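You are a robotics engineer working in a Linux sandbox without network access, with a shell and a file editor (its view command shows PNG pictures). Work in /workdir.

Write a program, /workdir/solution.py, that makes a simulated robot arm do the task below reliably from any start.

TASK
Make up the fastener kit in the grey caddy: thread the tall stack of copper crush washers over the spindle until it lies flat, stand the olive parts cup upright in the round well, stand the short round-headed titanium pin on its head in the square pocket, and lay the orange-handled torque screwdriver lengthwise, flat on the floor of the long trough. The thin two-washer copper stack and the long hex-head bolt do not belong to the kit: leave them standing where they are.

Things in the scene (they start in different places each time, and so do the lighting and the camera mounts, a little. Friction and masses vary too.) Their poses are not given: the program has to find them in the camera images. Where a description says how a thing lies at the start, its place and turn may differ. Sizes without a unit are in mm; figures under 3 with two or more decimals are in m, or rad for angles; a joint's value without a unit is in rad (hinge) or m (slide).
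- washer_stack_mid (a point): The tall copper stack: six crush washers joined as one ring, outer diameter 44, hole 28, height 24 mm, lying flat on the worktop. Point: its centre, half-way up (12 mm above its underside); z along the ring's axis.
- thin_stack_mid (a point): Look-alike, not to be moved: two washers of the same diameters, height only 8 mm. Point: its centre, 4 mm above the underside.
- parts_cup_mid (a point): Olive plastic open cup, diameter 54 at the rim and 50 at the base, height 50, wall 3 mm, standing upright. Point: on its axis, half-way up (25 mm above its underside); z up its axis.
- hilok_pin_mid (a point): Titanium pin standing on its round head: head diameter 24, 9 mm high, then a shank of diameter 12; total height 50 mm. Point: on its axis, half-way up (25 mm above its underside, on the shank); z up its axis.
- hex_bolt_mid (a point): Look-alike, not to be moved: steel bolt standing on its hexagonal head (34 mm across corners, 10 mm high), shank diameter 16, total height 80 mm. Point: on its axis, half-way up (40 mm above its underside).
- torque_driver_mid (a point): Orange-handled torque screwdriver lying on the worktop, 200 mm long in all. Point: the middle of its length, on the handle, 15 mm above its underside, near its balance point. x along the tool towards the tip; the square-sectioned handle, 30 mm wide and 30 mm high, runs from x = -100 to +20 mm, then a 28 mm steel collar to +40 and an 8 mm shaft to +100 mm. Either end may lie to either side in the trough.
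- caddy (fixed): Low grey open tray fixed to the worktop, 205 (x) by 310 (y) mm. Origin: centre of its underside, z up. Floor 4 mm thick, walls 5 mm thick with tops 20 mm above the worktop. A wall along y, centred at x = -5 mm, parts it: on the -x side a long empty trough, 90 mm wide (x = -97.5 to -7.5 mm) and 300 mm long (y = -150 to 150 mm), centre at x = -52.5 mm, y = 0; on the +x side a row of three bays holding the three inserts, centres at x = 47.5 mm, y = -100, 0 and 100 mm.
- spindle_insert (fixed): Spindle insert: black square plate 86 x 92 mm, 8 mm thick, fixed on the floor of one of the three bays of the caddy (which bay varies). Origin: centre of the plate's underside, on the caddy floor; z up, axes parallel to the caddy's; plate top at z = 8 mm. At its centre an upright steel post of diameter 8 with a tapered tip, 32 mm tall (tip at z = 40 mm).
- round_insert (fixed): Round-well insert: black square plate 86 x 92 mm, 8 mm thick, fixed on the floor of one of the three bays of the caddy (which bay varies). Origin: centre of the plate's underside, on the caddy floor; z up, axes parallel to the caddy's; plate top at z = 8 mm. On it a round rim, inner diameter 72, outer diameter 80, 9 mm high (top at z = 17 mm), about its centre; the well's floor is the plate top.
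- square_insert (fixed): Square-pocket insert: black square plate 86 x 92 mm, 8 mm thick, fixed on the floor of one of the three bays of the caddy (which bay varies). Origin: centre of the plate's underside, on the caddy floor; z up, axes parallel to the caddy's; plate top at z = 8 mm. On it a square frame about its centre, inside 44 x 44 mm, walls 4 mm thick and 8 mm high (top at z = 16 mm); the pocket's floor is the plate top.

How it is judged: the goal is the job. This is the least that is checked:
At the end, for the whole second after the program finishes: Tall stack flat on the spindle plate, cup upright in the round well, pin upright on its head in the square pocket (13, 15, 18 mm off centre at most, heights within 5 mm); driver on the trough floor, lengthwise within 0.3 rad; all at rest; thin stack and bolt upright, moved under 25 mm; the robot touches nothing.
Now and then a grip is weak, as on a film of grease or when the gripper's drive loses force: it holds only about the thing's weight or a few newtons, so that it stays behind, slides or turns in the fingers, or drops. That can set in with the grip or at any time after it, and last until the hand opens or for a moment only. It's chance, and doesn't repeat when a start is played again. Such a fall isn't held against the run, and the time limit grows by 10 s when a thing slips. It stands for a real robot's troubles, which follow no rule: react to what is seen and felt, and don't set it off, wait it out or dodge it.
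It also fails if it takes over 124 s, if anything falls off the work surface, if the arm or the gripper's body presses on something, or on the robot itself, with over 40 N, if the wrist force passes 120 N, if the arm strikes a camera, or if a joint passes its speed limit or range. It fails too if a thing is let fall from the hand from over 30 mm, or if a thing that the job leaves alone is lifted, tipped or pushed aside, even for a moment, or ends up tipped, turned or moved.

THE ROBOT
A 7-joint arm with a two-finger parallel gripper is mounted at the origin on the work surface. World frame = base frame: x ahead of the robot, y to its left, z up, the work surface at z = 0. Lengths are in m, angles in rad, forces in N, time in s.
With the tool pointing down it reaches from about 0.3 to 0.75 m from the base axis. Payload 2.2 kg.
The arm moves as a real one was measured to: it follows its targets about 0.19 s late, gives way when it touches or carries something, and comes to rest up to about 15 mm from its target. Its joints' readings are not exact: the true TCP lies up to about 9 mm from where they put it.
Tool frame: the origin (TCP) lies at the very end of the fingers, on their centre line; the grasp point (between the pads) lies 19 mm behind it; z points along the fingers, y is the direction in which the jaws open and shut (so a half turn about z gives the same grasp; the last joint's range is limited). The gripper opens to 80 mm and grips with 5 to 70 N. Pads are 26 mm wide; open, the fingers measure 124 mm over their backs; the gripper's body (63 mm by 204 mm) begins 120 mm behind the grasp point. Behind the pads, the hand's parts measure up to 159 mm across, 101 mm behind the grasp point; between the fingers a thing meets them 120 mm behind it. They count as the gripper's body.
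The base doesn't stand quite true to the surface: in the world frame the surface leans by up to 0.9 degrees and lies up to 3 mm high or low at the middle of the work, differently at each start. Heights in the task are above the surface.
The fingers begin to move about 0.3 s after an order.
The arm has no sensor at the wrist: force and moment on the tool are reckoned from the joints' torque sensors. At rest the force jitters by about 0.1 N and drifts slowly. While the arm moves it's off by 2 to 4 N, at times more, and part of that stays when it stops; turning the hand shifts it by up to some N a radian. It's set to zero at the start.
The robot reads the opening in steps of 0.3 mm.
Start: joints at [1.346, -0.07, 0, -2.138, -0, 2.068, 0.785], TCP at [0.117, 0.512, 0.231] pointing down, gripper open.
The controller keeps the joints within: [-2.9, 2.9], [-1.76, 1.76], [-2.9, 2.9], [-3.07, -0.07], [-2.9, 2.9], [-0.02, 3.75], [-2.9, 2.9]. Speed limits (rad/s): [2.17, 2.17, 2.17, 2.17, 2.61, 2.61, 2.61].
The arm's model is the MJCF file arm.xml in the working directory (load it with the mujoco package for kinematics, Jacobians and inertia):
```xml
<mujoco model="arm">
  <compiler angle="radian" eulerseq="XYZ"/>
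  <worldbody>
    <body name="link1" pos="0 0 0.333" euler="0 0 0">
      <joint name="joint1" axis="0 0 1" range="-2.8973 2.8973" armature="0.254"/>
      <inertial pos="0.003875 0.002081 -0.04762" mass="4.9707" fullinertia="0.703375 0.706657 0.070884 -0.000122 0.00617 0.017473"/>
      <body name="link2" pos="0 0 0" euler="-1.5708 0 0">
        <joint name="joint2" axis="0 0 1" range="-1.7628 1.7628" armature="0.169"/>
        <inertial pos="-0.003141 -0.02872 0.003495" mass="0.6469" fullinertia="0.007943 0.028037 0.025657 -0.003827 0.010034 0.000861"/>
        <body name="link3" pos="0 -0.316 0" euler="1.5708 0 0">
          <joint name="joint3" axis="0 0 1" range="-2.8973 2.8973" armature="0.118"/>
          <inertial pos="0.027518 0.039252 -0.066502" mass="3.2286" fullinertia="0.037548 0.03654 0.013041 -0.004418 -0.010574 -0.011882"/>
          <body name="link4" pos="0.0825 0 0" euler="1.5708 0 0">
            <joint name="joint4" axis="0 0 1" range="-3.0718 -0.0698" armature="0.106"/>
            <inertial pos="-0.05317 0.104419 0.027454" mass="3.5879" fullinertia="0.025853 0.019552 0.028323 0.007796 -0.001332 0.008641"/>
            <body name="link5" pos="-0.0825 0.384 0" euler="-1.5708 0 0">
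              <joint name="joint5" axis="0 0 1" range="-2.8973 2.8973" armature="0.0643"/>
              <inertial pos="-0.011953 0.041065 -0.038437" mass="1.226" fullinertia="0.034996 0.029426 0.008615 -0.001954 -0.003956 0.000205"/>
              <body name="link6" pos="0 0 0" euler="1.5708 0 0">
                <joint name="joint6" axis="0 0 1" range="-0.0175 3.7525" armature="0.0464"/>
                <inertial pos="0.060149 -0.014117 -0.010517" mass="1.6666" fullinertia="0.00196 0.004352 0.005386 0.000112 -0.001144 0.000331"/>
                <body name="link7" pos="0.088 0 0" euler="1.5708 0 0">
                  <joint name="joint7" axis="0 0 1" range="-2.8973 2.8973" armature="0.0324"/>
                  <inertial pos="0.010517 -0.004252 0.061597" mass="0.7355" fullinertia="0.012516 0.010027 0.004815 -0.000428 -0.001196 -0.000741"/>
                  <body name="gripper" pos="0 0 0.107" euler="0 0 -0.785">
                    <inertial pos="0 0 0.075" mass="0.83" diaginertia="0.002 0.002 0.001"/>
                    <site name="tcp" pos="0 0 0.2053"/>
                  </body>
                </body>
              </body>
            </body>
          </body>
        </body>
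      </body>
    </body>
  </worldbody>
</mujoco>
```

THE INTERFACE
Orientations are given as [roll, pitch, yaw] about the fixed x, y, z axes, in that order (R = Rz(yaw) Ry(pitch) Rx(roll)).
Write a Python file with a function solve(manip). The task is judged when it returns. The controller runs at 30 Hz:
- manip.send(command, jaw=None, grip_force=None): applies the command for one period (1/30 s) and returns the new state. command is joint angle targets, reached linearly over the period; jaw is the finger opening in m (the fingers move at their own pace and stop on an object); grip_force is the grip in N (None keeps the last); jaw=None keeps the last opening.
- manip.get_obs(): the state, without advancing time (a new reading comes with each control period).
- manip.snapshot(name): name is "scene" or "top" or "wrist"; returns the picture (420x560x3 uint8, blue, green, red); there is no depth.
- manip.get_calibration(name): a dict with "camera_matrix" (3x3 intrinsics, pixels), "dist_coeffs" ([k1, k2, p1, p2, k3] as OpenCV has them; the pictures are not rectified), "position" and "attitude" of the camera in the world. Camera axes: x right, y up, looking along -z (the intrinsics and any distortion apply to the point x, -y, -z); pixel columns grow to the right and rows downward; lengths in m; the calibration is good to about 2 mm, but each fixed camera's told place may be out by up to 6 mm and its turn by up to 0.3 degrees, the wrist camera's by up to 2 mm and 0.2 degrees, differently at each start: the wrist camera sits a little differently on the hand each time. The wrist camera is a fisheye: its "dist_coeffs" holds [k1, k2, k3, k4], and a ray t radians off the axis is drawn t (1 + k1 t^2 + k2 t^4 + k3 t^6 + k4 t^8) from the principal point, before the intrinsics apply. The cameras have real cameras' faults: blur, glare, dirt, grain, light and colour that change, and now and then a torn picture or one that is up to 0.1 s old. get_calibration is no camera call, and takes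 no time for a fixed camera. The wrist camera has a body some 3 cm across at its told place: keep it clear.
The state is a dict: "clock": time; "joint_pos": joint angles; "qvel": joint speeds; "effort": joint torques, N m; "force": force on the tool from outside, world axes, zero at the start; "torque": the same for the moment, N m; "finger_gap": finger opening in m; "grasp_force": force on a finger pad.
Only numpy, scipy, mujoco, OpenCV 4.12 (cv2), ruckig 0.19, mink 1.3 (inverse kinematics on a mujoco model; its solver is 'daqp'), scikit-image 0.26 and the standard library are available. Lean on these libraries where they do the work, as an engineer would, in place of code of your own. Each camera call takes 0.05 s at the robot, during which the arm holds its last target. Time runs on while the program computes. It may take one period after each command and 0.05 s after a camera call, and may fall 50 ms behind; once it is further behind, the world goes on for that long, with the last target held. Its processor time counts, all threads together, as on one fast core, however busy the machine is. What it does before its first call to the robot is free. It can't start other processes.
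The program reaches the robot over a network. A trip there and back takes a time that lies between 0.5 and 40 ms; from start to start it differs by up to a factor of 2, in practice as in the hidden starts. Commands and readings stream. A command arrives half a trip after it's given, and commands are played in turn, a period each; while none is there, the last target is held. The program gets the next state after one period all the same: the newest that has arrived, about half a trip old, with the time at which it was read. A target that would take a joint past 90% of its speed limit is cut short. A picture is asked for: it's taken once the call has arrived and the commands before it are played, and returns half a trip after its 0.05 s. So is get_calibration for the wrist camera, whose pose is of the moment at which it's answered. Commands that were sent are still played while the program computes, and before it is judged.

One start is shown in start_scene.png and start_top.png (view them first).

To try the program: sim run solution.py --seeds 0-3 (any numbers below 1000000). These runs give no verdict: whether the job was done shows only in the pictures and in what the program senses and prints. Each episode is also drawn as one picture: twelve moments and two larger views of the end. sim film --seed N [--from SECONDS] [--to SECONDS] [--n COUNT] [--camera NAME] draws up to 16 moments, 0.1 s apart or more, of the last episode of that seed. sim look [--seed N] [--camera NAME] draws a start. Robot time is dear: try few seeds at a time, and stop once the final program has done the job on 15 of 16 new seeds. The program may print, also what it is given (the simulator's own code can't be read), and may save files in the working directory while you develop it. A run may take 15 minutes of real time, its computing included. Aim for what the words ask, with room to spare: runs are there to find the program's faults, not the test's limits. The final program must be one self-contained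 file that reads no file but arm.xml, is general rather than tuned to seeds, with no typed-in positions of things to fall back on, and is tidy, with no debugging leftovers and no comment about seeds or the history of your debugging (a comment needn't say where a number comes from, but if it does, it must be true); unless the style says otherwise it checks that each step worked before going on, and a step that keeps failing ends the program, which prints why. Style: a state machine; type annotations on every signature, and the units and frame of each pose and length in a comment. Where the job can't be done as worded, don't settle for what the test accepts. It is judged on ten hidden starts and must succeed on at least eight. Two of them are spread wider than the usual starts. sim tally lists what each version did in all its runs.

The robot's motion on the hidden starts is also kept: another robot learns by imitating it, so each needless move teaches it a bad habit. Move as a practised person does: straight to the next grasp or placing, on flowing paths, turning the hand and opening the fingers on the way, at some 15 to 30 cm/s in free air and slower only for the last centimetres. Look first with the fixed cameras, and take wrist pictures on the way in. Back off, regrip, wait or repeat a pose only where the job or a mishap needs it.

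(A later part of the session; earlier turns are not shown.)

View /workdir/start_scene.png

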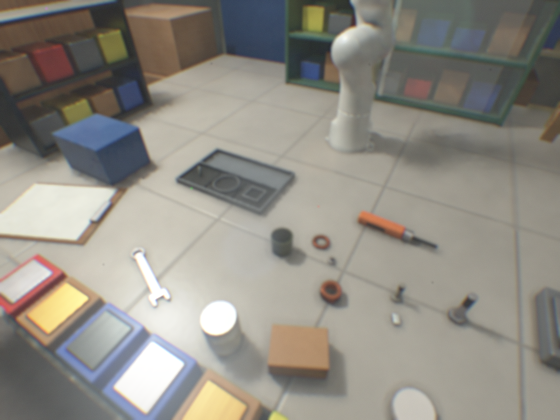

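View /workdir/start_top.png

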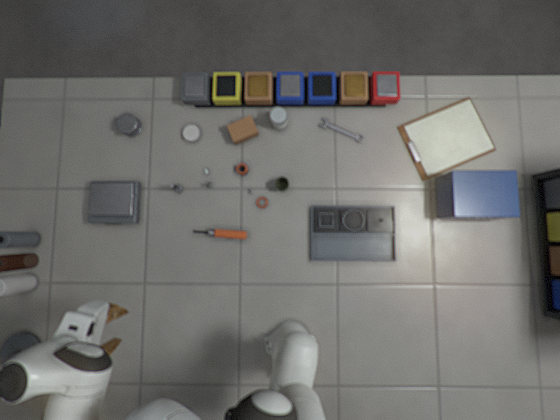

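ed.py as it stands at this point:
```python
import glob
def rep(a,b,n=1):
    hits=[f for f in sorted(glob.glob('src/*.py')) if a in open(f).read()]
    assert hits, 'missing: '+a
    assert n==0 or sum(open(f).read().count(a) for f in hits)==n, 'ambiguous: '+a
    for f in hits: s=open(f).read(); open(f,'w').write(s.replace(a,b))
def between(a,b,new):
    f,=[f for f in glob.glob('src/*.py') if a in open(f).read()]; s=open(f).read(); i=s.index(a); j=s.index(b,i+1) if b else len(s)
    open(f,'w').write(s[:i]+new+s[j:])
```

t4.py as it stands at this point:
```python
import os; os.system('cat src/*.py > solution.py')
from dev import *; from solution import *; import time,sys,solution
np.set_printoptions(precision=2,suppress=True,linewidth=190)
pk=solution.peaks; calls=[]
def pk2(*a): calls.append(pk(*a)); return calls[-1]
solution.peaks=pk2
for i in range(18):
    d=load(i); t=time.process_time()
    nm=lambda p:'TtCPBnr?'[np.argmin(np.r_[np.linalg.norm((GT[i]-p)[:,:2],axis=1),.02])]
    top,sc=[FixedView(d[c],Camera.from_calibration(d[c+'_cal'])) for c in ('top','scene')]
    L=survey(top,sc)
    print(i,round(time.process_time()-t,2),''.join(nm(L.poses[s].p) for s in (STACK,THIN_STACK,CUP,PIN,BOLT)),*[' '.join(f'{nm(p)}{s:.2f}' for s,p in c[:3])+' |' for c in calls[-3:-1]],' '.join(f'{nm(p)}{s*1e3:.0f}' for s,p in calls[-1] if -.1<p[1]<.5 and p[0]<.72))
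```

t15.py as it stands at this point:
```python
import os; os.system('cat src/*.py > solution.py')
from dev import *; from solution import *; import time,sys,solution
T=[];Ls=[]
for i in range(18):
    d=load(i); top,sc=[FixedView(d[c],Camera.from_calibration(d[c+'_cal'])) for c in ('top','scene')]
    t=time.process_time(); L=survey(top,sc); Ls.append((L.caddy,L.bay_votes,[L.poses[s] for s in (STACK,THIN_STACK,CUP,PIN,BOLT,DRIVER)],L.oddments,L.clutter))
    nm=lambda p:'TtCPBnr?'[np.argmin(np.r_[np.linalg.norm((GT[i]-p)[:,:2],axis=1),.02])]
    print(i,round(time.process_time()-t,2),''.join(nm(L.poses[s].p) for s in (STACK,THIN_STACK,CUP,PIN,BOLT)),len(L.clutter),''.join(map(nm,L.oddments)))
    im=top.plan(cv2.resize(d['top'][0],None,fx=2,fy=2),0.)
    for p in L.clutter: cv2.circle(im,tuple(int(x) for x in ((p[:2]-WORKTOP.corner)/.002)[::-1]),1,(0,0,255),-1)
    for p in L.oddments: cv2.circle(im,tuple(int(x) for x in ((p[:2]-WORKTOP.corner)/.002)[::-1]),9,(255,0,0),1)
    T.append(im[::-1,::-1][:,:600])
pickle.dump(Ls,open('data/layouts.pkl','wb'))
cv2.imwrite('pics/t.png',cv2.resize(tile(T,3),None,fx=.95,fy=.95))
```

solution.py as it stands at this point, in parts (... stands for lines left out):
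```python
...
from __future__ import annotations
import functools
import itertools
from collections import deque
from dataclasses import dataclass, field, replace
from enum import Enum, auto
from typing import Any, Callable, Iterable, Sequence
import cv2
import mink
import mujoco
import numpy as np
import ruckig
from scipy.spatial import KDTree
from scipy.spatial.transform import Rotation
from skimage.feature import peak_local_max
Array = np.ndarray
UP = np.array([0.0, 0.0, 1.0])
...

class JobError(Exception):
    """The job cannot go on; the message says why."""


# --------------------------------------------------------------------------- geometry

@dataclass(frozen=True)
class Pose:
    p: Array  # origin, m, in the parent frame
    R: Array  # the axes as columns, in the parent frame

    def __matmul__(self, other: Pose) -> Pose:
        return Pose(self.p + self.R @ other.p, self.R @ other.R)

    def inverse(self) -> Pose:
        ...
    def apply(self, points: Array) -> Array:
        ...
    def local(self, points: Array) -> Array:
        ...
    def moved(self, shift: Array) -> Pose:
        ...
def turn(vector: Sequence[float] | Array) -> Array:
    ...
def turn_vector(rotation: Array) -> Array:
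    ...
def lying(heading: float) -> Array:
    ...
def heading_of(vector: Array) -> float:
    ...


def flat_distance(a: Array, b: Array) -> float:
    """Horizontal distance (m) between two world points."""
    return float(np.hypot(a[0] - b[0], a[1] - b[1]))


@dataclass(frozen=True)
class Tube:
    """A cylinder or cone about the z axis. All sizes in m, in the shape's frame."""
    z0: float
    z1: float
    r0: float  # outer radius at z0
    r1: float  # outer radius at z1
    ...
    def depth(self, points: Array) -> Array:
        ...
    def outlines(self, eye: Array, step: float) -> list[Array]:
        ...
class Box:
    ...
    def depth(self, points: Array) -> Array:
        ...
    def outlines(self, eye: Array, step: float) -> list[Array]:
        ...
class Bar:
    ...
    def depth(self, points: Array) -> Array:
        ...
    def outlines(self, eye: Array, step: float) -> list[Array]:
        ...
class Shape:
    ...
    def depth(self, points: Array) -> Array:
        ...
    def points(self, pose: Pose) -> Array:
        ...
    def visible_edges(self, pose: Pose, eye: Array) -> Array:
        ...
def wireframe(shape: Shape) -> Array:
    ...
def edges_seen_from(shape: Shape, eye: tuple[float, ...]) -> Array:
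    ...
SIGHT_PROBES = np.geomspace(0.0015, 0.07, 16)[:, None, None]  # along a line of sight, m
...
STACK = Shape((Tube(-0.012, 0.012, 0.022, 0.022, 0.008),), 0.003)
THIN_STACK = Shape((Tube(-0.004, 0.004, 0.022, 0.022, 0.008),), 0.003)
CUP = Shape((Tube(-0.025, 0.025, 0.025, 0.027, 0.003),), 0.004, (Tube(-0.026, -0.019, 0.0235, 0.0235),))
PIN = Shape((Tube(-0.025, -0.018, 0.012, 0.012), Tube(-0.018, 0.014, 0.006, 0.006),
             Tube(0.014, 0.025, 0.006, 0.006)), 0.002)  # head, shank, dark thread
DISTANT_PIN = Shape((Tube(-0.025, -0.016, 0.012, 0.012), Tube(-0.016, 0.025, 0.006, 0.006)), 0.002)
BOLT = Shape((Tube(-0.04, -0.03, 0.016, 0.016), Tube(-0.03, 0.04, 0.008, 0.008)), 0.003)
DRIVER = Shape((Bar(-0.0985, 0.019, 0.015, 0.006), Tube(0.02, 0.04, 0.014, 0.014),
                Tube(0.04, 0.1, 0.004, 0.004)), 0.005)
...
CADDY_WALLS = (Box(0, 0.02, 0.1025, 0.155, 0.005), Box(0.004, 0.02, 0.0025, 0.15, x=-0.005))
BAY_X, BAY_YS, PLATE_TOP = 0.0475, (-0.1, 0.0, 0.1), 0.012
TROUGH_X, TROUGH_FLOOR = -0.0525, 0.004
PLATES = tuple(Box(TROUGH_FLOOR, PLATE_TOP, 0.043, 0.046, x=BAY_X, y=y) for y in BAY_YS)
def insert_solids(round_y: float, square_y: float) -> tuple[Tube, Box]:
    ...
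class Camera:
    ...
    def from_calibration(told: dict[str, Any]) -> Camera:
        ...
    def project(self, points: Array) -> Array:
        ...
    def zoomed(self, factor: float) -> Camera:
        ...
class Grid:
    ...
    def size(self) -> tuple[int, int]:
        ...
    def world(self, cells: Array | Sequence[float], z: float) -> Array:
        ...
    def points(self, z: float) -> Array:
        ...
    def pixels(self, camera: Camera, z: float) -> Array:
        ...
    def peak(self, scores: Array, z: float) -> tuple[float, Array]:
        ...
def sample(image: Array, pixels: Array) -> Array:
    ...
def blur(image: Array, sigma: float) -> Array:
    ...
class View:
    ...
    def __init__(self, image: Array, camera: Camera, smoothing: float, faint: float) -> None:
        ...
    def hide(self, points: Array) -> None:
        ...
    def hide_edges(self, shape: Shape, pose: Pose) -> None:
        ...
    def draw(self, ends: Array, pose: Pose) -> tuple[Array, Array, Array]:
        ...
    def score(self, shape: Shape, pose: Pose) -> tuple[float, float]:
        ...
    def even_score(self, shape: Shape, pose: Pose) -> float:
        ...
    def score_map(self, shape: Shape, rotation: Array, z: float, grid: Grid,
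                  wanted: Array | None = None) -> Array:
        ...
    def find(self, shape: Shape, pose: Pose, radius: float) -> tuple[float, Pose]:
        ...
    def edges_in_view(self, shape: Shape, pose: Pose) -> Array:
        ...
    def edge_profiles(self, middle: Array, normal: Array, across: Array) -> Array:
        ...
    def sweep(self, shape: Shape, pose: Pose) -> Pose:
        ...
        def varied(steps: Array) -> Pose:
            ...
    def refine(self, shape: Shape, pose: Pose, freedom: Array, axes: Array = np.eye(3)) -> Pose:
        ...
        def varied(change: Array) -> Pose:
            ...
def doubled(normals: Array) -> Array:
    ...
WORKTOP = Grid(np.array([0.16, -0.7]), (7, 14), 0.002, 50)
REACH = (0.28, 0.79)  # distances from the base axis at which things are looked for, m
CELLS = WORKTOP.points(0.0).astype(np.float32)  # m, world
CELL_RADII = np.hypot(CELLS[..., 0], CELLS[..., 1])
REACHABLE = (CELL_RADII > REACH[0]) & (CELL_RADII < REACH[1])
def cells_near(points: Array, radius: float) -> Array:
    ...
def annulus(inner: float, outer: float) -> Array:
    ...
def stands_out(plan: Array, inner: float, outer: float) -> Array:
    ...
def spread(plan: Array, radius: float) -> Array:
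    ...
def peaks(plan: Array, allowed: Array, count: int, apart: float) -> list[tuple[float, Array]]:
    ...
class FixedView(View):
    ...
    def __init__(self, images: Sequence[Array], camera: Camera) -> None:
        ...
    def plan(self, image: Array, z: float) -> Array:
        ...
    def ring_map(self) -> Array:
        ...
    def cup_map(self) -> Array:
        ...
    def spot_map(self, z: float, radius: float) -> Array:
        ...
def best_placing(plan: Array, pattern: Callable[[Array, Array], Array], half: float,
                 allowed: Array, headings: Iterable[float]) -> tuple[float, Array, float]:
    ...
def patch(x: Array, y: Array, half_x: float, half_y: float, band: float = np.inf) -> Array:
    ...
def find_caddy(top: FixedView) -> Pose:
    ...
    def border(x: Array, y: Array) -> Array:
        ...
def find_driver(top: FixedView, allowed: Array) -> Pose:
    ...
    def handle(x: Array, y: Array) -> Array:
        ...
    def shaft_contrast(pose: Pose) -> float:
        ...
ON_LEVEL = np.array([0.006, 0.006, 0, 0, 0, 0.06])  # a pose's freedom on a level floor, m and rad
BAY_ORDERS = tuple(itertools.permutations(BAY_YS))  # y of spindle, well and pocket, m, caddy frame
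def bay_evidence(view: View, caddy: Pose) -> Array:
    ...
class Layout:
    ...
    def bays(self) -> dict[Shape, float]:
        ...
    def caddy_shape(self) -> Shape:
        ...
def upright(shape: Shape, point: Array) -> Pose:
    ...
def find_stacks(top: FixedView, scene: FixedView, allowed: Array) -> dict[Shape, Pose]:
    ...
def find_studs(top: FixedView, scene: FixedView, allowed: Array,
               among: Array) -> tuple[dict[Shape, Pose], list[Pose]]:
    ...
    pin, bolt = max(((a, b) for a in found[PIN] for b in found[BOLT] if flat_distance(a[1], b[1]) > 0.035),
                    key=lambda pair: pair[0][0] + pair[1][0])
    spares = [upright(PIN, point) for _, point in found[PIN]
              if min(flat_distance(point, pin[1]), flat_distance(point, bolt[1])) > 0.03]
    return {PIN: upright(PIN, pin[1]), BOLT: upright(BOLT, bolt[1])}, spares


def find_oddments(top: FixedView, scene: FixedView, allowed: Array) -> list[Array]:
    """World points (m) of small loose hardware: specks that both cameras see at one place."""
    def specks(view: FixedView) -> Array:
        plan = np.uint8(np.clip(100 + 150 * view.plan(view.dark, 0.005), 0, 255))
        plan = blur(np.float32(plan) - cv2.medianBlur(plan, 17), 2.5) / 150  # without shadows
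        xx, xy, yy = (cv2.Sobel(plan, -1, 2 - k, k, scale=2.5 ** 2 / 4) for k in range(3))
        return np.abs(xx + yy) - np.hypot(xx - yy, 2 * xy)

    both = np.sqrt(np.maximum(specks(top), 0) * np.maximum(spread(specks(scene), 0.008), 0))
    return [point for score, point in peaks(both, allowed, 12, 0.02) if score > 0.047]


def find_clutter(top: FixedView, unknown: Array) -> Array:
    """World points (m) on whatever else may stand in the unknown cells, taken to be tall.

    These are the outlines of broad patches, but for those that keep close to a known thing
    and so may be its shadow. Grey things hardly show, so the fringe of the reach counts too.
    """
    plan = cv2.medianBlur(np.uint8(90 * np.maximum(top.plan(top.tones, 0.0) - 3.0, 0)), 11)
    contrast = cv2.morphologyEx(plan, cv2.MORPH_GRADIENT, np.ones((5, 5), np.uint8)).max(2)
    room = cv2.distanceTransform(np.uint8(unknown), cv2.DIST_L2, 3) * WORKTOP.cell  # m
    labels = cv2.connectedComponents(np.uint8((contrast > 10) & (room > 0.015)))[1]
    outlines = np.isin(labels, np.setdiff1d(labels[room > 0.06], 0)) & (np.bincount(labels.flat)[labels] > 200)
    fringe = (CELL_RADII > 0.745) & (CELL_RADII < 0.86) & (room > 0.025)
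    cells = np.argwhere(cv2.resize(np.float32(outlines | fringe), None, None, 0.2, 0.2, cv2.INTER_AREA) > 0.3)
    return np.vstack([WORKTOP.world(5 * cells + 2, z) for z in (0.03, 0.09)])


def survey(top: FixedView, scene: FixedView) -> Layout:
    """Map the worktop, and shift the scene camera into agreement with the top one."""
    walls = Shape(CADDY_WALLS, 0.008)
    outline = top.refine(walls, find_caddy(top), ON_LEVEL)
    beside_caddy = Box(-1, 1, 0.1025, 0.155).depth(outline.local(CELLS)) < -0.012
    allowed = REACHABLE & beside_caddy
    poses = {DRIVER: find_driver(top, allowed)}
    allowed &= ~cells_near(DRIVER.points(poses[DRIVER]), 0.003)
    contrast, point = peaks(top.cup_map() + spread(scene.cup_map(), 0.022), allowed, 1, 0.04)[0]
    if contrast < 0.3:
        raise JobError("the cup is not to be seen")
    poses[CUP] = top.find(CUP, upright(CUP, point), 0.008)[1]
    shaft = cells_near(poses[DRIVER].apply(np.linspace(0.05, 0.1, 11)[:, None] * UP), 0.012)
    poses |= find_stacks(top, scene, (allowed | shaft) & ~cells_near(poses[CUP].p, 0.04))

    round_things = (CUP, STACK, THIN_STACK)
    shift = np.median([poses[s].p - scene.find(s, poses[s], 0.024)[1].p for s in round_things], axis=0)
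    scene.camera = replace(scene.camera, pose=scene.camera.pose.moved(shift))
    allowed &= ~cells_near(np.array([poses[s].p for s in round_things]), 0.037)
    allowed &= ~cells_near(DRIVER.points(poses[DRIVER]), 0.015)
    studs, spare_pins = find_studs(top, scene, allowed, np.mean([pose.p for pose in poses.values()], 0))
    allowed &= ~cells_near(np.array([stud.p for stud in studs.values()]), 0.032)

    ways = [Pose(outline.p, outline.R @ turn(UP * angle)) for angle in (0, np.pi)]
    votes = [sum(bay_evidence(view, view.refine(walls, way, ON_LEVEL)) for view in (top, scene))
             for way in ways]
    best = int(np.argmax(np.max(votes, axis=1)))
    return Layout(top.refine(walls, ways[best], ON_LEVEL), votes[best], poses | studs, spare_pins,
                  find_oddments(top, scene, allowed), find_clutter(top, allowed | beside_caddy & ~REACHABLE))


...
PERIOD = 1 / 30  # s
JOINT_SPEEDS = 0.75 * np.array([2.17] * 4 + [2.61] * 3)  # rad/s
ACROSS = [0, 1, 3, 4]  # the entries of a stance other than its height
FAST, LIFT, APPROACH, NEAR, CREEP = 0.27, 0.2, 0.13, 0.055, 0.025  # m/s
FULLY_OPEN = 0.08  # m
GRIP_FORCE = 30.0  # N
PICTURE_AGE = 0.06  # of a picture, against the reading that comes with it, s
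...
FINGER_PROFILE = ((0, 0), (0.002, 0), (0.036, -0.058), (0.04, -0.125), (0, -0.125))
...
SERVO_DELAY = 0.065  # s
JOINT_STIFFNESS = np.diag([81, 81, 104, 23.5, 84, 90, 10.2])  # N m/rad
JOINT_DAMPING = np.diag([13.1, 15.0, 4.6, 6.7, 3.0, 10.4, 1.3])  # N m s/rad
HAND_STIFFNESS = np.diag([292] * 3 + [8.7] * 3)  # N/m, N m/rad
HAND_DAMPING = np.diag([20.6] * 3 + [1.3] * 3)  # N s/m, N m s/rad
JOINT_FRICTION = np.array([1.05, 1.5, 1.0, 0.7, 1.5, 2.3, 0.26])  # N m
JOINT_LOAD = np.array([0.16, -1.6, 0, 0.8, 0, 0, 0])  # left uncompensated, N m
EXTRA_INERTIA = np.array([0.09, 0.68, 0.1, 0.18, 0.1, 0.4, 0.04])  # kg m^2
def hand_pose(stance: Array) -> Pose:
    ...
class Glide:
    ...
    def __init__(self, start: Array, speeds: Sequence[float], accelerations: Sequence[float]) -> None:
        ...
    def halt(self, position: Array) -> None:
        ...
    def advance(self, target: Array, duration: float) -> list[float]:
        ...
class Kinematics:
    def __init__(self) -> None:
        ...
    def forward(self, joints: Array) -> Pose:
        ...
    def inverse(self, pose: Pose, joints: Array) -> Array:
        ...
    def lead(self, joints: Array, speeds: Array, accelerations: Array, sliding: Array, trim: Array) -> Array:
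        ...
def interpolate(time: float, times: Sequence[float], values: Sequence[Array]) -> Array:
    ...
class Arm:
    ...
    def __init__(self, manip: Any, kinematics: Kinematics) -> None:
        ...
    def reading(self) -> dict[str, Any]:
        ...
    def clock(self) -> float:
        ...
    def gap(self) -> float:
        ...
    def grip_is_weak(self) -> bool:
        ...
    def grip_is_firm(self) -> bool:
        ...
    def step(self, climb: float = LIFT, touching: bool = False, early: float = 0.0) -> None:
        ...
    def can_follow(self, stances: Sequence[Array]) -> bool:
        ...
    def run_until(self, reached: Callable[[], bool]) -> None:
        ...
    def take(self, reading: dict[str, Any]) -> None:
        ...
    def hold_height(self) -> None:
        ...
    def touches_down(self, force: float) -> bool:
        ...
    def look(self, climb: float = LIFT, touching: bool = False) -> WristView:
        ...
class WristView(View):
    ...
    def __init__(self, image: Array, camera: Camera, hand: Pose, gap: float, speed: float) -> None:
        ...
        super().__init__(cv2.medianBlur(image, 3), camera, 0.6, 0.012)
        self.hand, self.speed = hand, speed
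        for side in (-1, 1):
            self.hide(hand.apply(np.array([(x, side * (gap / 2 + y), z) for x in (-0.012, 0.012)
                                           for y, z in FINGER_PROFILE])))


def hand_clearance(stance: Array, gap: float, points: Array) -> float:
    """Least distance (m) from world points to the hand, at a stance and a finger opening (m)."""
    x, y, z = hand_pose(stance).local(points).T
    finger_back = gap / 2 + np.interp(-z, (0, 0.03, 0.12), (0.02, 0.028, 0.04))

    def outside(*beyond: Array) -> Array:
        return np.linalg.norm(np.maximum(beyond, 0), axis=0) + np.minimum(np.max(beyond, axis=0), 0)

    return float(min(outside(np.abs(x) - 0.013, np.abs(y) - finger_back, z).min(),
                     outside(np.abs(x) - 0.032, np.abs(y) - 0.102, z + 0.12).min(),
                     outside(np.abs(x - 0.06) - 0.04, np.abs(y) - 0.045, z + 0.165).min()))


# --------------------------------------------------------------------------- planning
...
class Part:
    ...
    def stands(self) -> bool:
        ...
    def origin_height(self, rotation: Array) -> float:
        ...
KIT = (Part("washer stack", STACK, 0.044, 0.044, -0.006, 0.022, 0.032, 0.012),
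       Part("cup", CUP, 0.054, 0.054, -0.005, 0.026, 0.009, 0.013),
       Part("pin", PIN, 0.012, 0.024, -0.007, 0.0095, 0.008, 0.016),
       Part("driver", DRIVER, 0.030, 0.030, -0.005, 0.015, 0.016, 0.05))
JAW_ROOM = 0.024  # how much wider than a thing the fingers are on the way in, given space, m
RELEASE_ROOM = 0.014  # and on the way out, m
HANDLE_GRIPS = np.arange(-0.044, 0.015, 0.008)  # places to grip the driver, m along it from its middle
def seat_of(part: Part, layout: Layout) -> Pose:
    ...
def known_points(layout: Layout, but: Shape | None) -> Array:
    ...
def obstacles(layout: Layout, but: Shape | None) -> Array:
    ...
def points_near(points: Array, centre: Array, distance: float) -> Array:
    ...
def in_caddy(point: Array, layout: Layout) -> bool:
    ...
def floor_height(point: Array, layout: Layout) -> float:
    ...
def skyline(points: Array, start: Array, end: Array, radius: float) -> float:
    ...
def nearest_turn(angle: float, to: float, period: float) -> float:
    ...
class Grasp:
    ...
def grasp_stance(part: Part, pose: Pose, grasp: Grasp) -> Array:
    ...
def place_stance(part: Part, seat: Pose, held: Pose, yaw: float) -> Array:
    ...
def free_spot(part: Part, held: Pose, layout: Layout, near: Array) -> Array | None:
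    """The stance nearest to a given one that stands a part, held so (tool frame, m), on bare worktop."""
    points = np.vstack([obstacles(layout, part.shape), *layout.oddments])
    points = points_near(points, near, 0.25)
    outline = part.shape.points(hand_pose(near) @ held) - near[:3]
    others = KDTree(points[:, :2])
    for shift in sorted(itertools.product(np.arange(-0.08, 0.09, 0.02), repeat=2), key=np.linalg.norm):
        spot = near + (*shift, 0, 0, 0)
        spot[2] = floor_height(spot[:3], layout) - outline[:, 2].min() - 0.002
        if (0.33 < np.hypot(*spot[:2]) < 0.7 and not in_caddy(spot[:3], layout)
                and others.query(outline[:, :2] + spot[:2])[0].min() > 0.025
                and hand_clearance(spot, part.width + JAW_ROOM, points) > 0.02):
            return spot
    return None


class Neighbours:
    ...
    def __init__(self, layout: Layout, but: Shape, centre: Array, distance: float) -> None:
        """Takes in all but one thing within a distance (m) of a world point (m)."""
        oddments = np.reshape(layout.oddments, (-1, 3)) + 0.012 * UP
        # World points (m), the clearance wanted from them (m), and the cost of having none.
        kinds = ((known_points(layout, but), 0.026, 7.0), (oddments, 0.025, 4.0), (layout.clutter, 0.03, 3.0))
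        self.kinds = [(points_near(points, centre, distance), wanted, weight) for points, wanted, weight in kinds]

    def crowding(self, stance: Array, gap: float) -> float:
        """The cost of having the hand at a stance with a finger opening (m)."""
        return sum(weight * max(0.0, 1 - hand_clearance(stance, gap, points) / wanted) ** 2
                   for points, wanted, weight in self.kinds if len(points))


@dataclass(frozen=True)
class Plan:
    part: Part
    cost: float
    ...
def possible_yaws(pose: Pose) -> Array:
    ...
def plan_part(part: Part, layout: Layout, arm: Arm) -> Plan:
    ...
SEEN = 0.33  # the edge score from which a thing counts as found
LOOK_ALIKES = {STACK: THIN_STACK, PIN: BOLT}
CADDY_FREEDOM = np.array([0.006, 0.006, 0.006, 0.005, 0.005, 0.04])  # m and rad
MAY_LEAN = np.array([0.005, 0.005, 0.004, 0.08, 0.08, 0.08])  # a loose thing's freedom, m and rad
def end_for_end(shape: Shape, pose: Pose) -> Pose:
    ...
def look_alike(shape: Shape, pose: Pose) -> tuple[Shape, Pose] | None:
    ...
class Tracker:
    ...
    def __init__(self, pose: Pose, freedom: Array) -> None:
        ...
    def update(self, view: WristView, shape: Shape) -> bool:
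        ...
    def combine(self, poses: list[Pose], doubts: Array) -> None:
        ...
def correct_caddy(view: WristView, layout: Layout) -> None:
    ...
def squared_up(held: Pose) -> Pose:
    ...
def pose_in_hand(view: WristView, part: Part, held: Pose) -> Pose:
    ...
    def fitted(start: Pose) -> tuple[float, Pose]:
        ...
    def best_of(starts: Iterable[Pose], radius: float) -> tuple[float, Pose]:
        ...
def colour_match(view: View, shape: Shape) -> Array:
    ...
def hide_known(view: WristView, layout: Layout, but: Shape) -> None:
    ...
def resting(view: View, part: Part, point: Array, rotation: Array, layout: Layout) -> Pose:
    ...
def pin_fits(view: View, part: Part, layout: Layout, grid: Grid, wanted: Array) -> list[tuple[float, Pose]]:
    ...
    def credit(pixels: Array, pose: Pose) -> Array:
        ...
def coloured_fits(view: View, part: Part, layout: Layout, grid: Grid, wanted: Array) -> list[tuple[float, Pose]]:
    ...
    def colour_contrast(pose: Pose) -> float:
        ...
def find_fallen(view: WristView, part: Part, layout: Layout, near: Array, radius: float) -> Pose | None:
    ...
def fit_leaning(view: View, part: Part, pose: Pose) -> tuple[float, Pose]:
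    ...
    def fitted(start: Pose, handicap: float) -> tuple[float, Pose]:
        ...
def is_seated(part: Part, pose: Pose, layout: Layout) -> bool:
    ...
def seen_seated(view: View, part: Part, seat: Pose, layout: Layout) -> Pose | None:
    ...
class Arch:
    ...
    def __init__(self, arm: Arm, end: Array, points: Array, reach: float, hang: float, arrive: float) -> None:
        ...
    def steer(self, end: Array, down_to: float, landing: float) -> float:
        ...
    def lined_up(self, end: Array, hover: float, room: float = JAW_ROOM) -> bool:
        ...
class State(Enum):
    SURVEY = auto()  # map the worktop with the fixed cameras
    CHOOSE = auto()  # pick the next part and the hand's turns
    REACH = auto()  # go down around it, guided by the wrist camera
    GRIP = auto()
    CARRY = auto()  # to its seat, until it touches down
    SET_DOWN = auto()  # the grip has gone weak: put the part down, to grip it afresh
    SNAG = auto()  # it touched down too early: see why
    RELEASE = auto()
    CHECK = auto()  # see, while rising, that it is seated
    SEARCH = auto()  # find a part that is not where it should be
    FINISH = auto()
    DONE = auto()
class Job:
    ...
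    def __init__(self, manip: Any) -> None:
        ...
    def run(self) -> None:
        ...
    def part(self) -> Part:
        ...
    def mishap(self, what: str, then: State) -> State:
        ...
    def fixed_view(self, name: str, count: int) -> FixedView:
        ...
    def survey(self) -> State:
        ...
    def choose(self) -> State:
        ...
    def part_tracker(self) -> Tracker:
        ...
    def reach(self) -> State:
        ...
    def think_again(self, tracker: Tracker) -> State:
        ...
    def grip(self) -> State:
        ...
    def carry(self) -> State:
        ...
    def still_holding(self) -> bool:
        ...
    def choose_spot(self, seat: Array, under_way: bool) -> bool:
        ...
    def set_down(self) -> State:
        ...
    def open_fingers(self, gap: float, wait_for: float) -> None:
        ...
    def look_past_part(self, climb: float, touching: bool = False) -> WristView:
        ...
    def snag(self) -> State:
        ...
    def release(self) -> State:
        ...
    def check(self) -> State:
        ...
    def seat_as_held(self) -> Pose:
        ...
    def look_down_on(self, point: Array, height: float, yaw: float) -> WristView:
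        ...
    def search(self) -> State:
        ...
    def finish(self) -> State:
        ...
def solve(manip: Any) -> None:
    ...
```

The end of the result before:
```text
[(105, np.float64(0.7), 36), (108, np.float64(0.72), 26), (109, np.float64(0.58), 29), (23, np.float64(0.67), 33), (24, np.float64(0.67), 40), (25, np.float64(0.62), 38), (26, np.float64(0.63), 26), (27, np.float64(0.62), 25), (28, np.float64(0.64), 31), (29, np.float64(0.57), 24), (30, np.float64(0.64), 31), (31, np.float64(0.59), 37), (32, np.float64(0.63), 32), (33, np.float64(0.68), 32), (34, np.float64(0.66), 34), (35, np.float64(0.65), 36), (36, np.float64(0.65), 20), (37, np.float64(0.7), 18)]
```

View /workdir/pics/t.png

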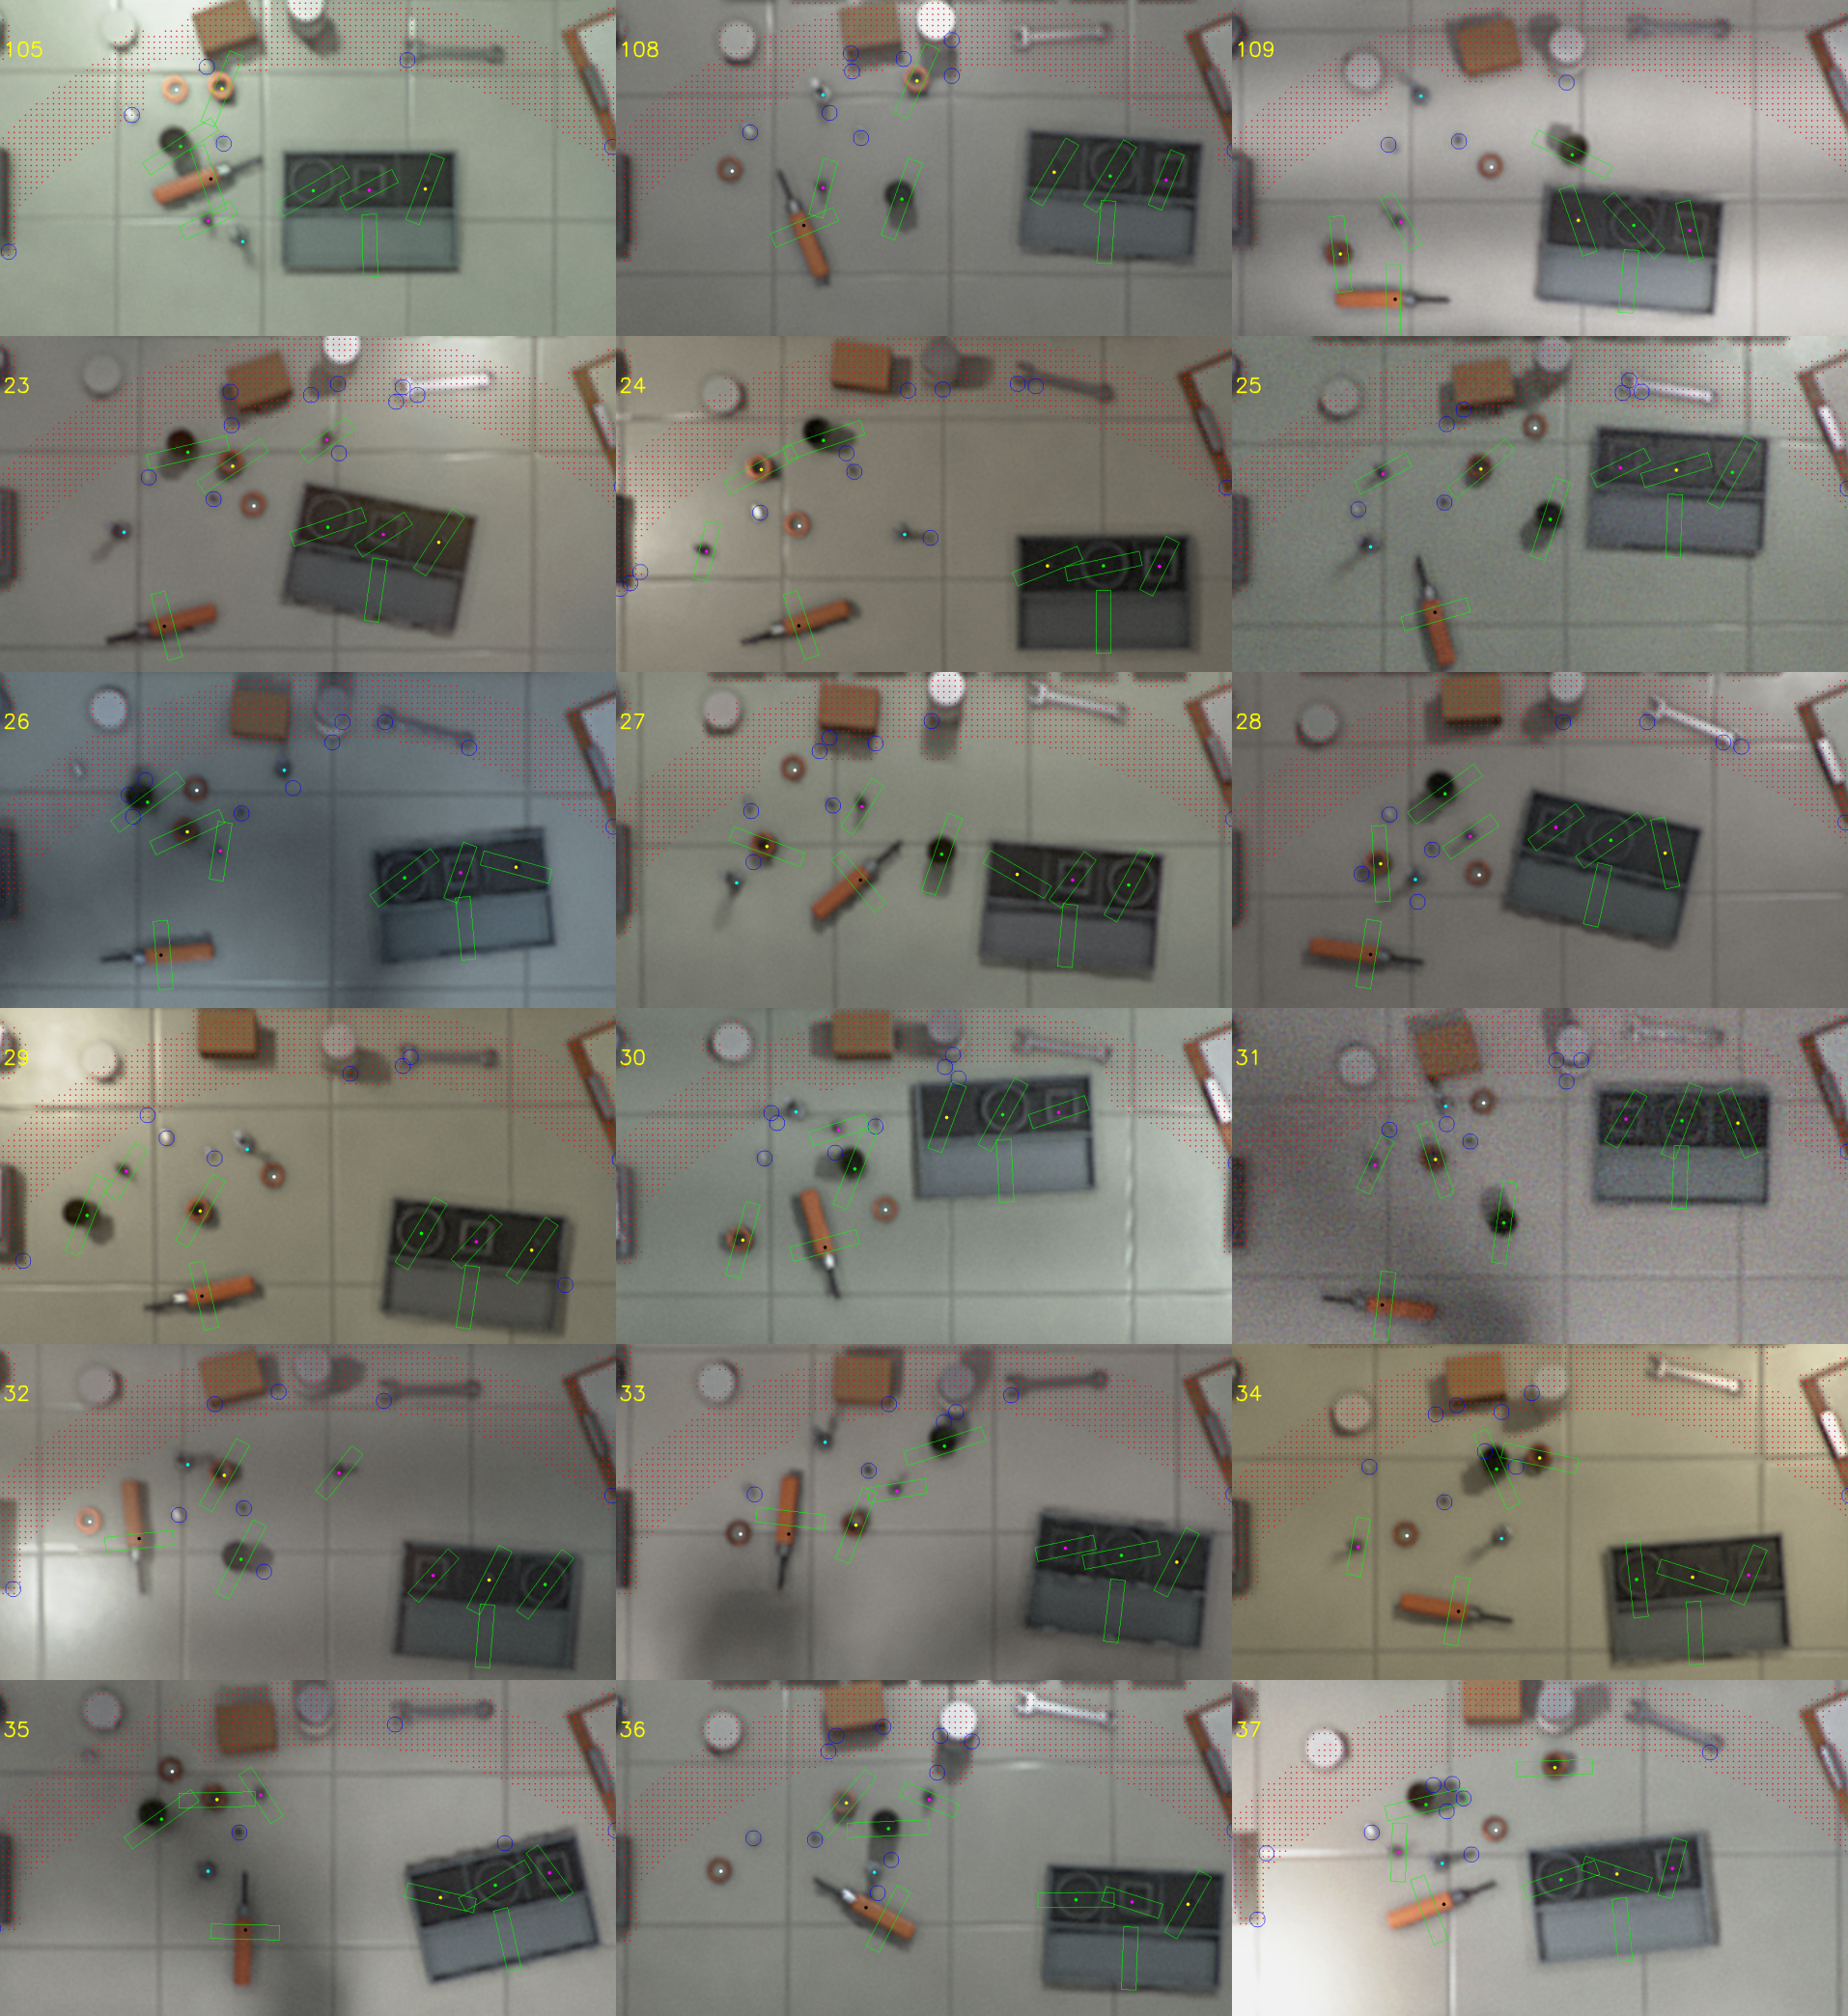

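```bash
cd /workdir && export OPENBLAS_NUM_THREADS=1; python - <<'E'
from ed import *
between('def find_clutter(','def survey(top','''def broad_outlines(top: FixedView) -> Array:
    """Mask of the worktop cells on the outlines of large things and of their shadows."""
    plan = cv2.medianBlur(np.uint8(90 * np.maximum(top.plan(top.tones, 0.0) - 3.0, 0)), 11)
    contrast = cv2.morphologyEx(plan, cv2.MORPH_GRADIENT, np.ones((5, 5), np.uint8)).max(2)
    labels = cv2.connectedComponents(np.uint8(contrast > 10))[1]
    return (labels > 0) & (np.bincount(labels.flat)[labels] > 200)


def find_clutter(outlines: Array, unknown: Array) -> Array:
    """World points (m) on whatever else may stand in the unknown cells, taken to be tall.

    Outlines that keep close to a known thing may be its shadow and are left out. Grey things
    hardly show, so the whole fringe of the reach counts too.
    """
    room = cv2.distanceTransform(np.uint8(unknown), cv2.DIST_L2, 3) * WORKTOP.cell  # m
    labels = cv2.connectedComponents(np.uint8(outlines & (room > 0.015)))[1]
    taken = np.isin(labels, np.setdiff1d(labels[room > 0.06], 0))
    fringe = unknown & (CELL_RADII > 0.745) & (CELL_RADII < 0.86)
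    layers = [(cv2.resize(np.float32(mask), None, None, 0.2, 0.2, cv2.INTER_AREA) > share, z)
              for mask, share, z in ((fringe, 0.5, 0.03), (fringe, 0.5, 0.09), (taken, 0.7, 0.08))]
    return np.vstack([WORKTOP.world(5 * np.argwhere(mask) + 2, z) for mask, z in layers])


''')
rep('def find_oddments(top: FixedView, scene: FixedView, allowed: Array) -> list[Array]:\n    """World points (m) of small loose hardware: specks that both cameras see at one place."""',
'''def find_oddments(top: FixedView, scene: FixedView, outlines: Array, allowed: Array) -> list[Array]:
    """World points (m) of small loose hardware: specks that both cameras see at one place.

    A speck on one of the broad outlines counts for less, as it may be a shadow's corner.
    """''')
rep('peaks(both, allowed, 12, 0.02)','peaks(np.where(outlines, 0.6 * both, both), allowed, 12, 0.02)\n           ')
rep('''    return Layout(top.refine(walls, ways[best], ON_LEVEL), votes[best], poses | studs, spare_pins,
                  find_oddments(top, scene, allowed), find_clutter(top, allowed | beside_caddy & ~REACHABLE))''','''    outlines = broad_outlines(top)
    return Layout(top.refine(walls, ways[best], ON_LEVEL), votes[best], poses | studs, spare_pins,
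                  find_oddments(top, scene, outlines, allowed),
                  find_clutter(outlines, allowed | (beside_caddy & ~REACHABLE)))''')
rep('outline = top.refine(walls, find_caddy','caddy = top.refine(walls, find_caddy'); rep('outline.local(CELLS)','caddy.local(CELLS)'); rep('Pose(outline.p, outline.R @','Pose(caddy.p, caddy.R @')
rep('''def hand_clearance(stance: Array, gap: float, points: Array) -> float:
    """Least distance (m) from world points''','''def hand_clearance(stance: Array, gap: float, points: Array) -> Array:
    """Distances (m) from world points''')
between('    return float(min(outside(','\n\n\n','''    return np.min([outside(np.abs(x) - 0.013, np.abs(y) - finger_back, z),
                   outside(np.abs(x) - 0.032, np.abs(y) - 0.102, z + 0.12),  # body
                   outside(np.abs(x - 0.06) - 0.04, np.abs(y) - 0.045, z + 0.165)], axis=0)  # camera''')
rep('JAW_ROOM, points) > 0.02','JAW_ROOM, points).min() > 0.02')
between('        oddments = np.reshape(layout.oddments','@dataclass(frozen=True)\nclass Plan','''        oddments = np.reshape(layout.oddments, (-1, 3)) + 0.012 * UP
        self.points = [points_near(points, centre, distance)
                       for points in (known_points(layout, but), oddments, layout.clutter)]

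    def crowding(self, stance: Array, gap: float) -> float:
        """The cost of having the hand at a stance with a finger opening (m).

        Of sure things the nearest point counts; of the clutter, which is unsure, the amount.
        """
        intrusion = np.maximum(1 - hand_clearance(stance, gap, np.vstack(self.points)) / 0.027, 0) ** 2
        known, oddments, clutter = np.split(intrusion, np.cumsum([len(points) for points in self.points[:2]]))
        return 8 * known.max(initial=0) + 4 * oddments.max(initial=0) + 0.25 * clutter.sum()


''')
rep('''    points = points_near(points, near, 0.25)
''','')
E
python t20.py b 105 108 3 4 5 8 0 14 23 24 26 30 33 37 6 35 ; python -c "
import cv2; cv2.imwrite('pics/t.png',cv2.resize(cv2.imread('pics/t.png'),None,fx=.7,fy=.7,interpolation=cv2.INTER_AREA))"; python t15.py >/dev/null 2>&1 & wait; python t20.py b 105 108 3 4 5 8 0 14 23 24 26 30 33 37 6 35 >/dev/null; python -c "
import cv2; cv2.imwrite('pics/t.png',cv2.resize(cv2.imread('pics/t.png'),None,fx=.7,fy=.7,interpolation=cv2.INTER_AREA))"; python t4.py | awk -F'|' '{print NR-1,$3}'
```

View /workdir/pics/t.png

```text
[(105, np.float64(0.7), 27), (108, np.float64(0.72), 30), (3, np.float64(0.7), 32), (4, np.float64(0.66), 25), (5, np.float64(0.68), 23), (8, np.float64(0.71), 18), (0, np.float64(0.67), 21), (14, np.float64(0.62), 22), (23, np.float64(0.67), 26), (24, np.float64(0.67), 21), (26, np.float64(0.63), 16), (30, np.float64(0.64), 18), (33, np.float64(0.68), 22), (37, np.float64(0.7), 24), (6, np.float64(0.61), 22), (35, np.float64(0.65), 19)]
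0  r84 n59 ?38 ?35 ?34
1  n117 r102 ?71 ?56 ?40 ?39 ?34
2  n135 r86 ?47 ?43 ?36
3  n118 r86 ?38
4  n117 r73 ?46 ?43 ?39 ?36
5  n134 r62 n59 ?42 ?36
6  n100 r60 ?53 ?41 ?40 ?39 r39 ?36 ?35
7  n121 r70 ?46 ?36 ?35 ?34
8  n115 r106 ?55 ?44 ?43 ?41 ?41 ?38 ?36
9  n107 r65 ?37 ?34 ?34 ?33 ?32 ?31
10  n135 r69 ?51 ?45 ?42 ?40 ?40
11  n100 r51 ?46 ?38 ?34 ?32 ?31
12  r152 n67 ?48 ?42
13  r111 n60 ?42 ?40 ?38 ?36
14  r92 r48 ?44 ?40 ?39 ?38 ?37
15  r71 n64 ?48 ?45 ?42 ?38 ?38 ?37 ?36 ?36
16  n88 r48 ?42 ?36 ?33 ?30 ?30 ?30
17  n153 r69 ?64 ?49 ?47
```

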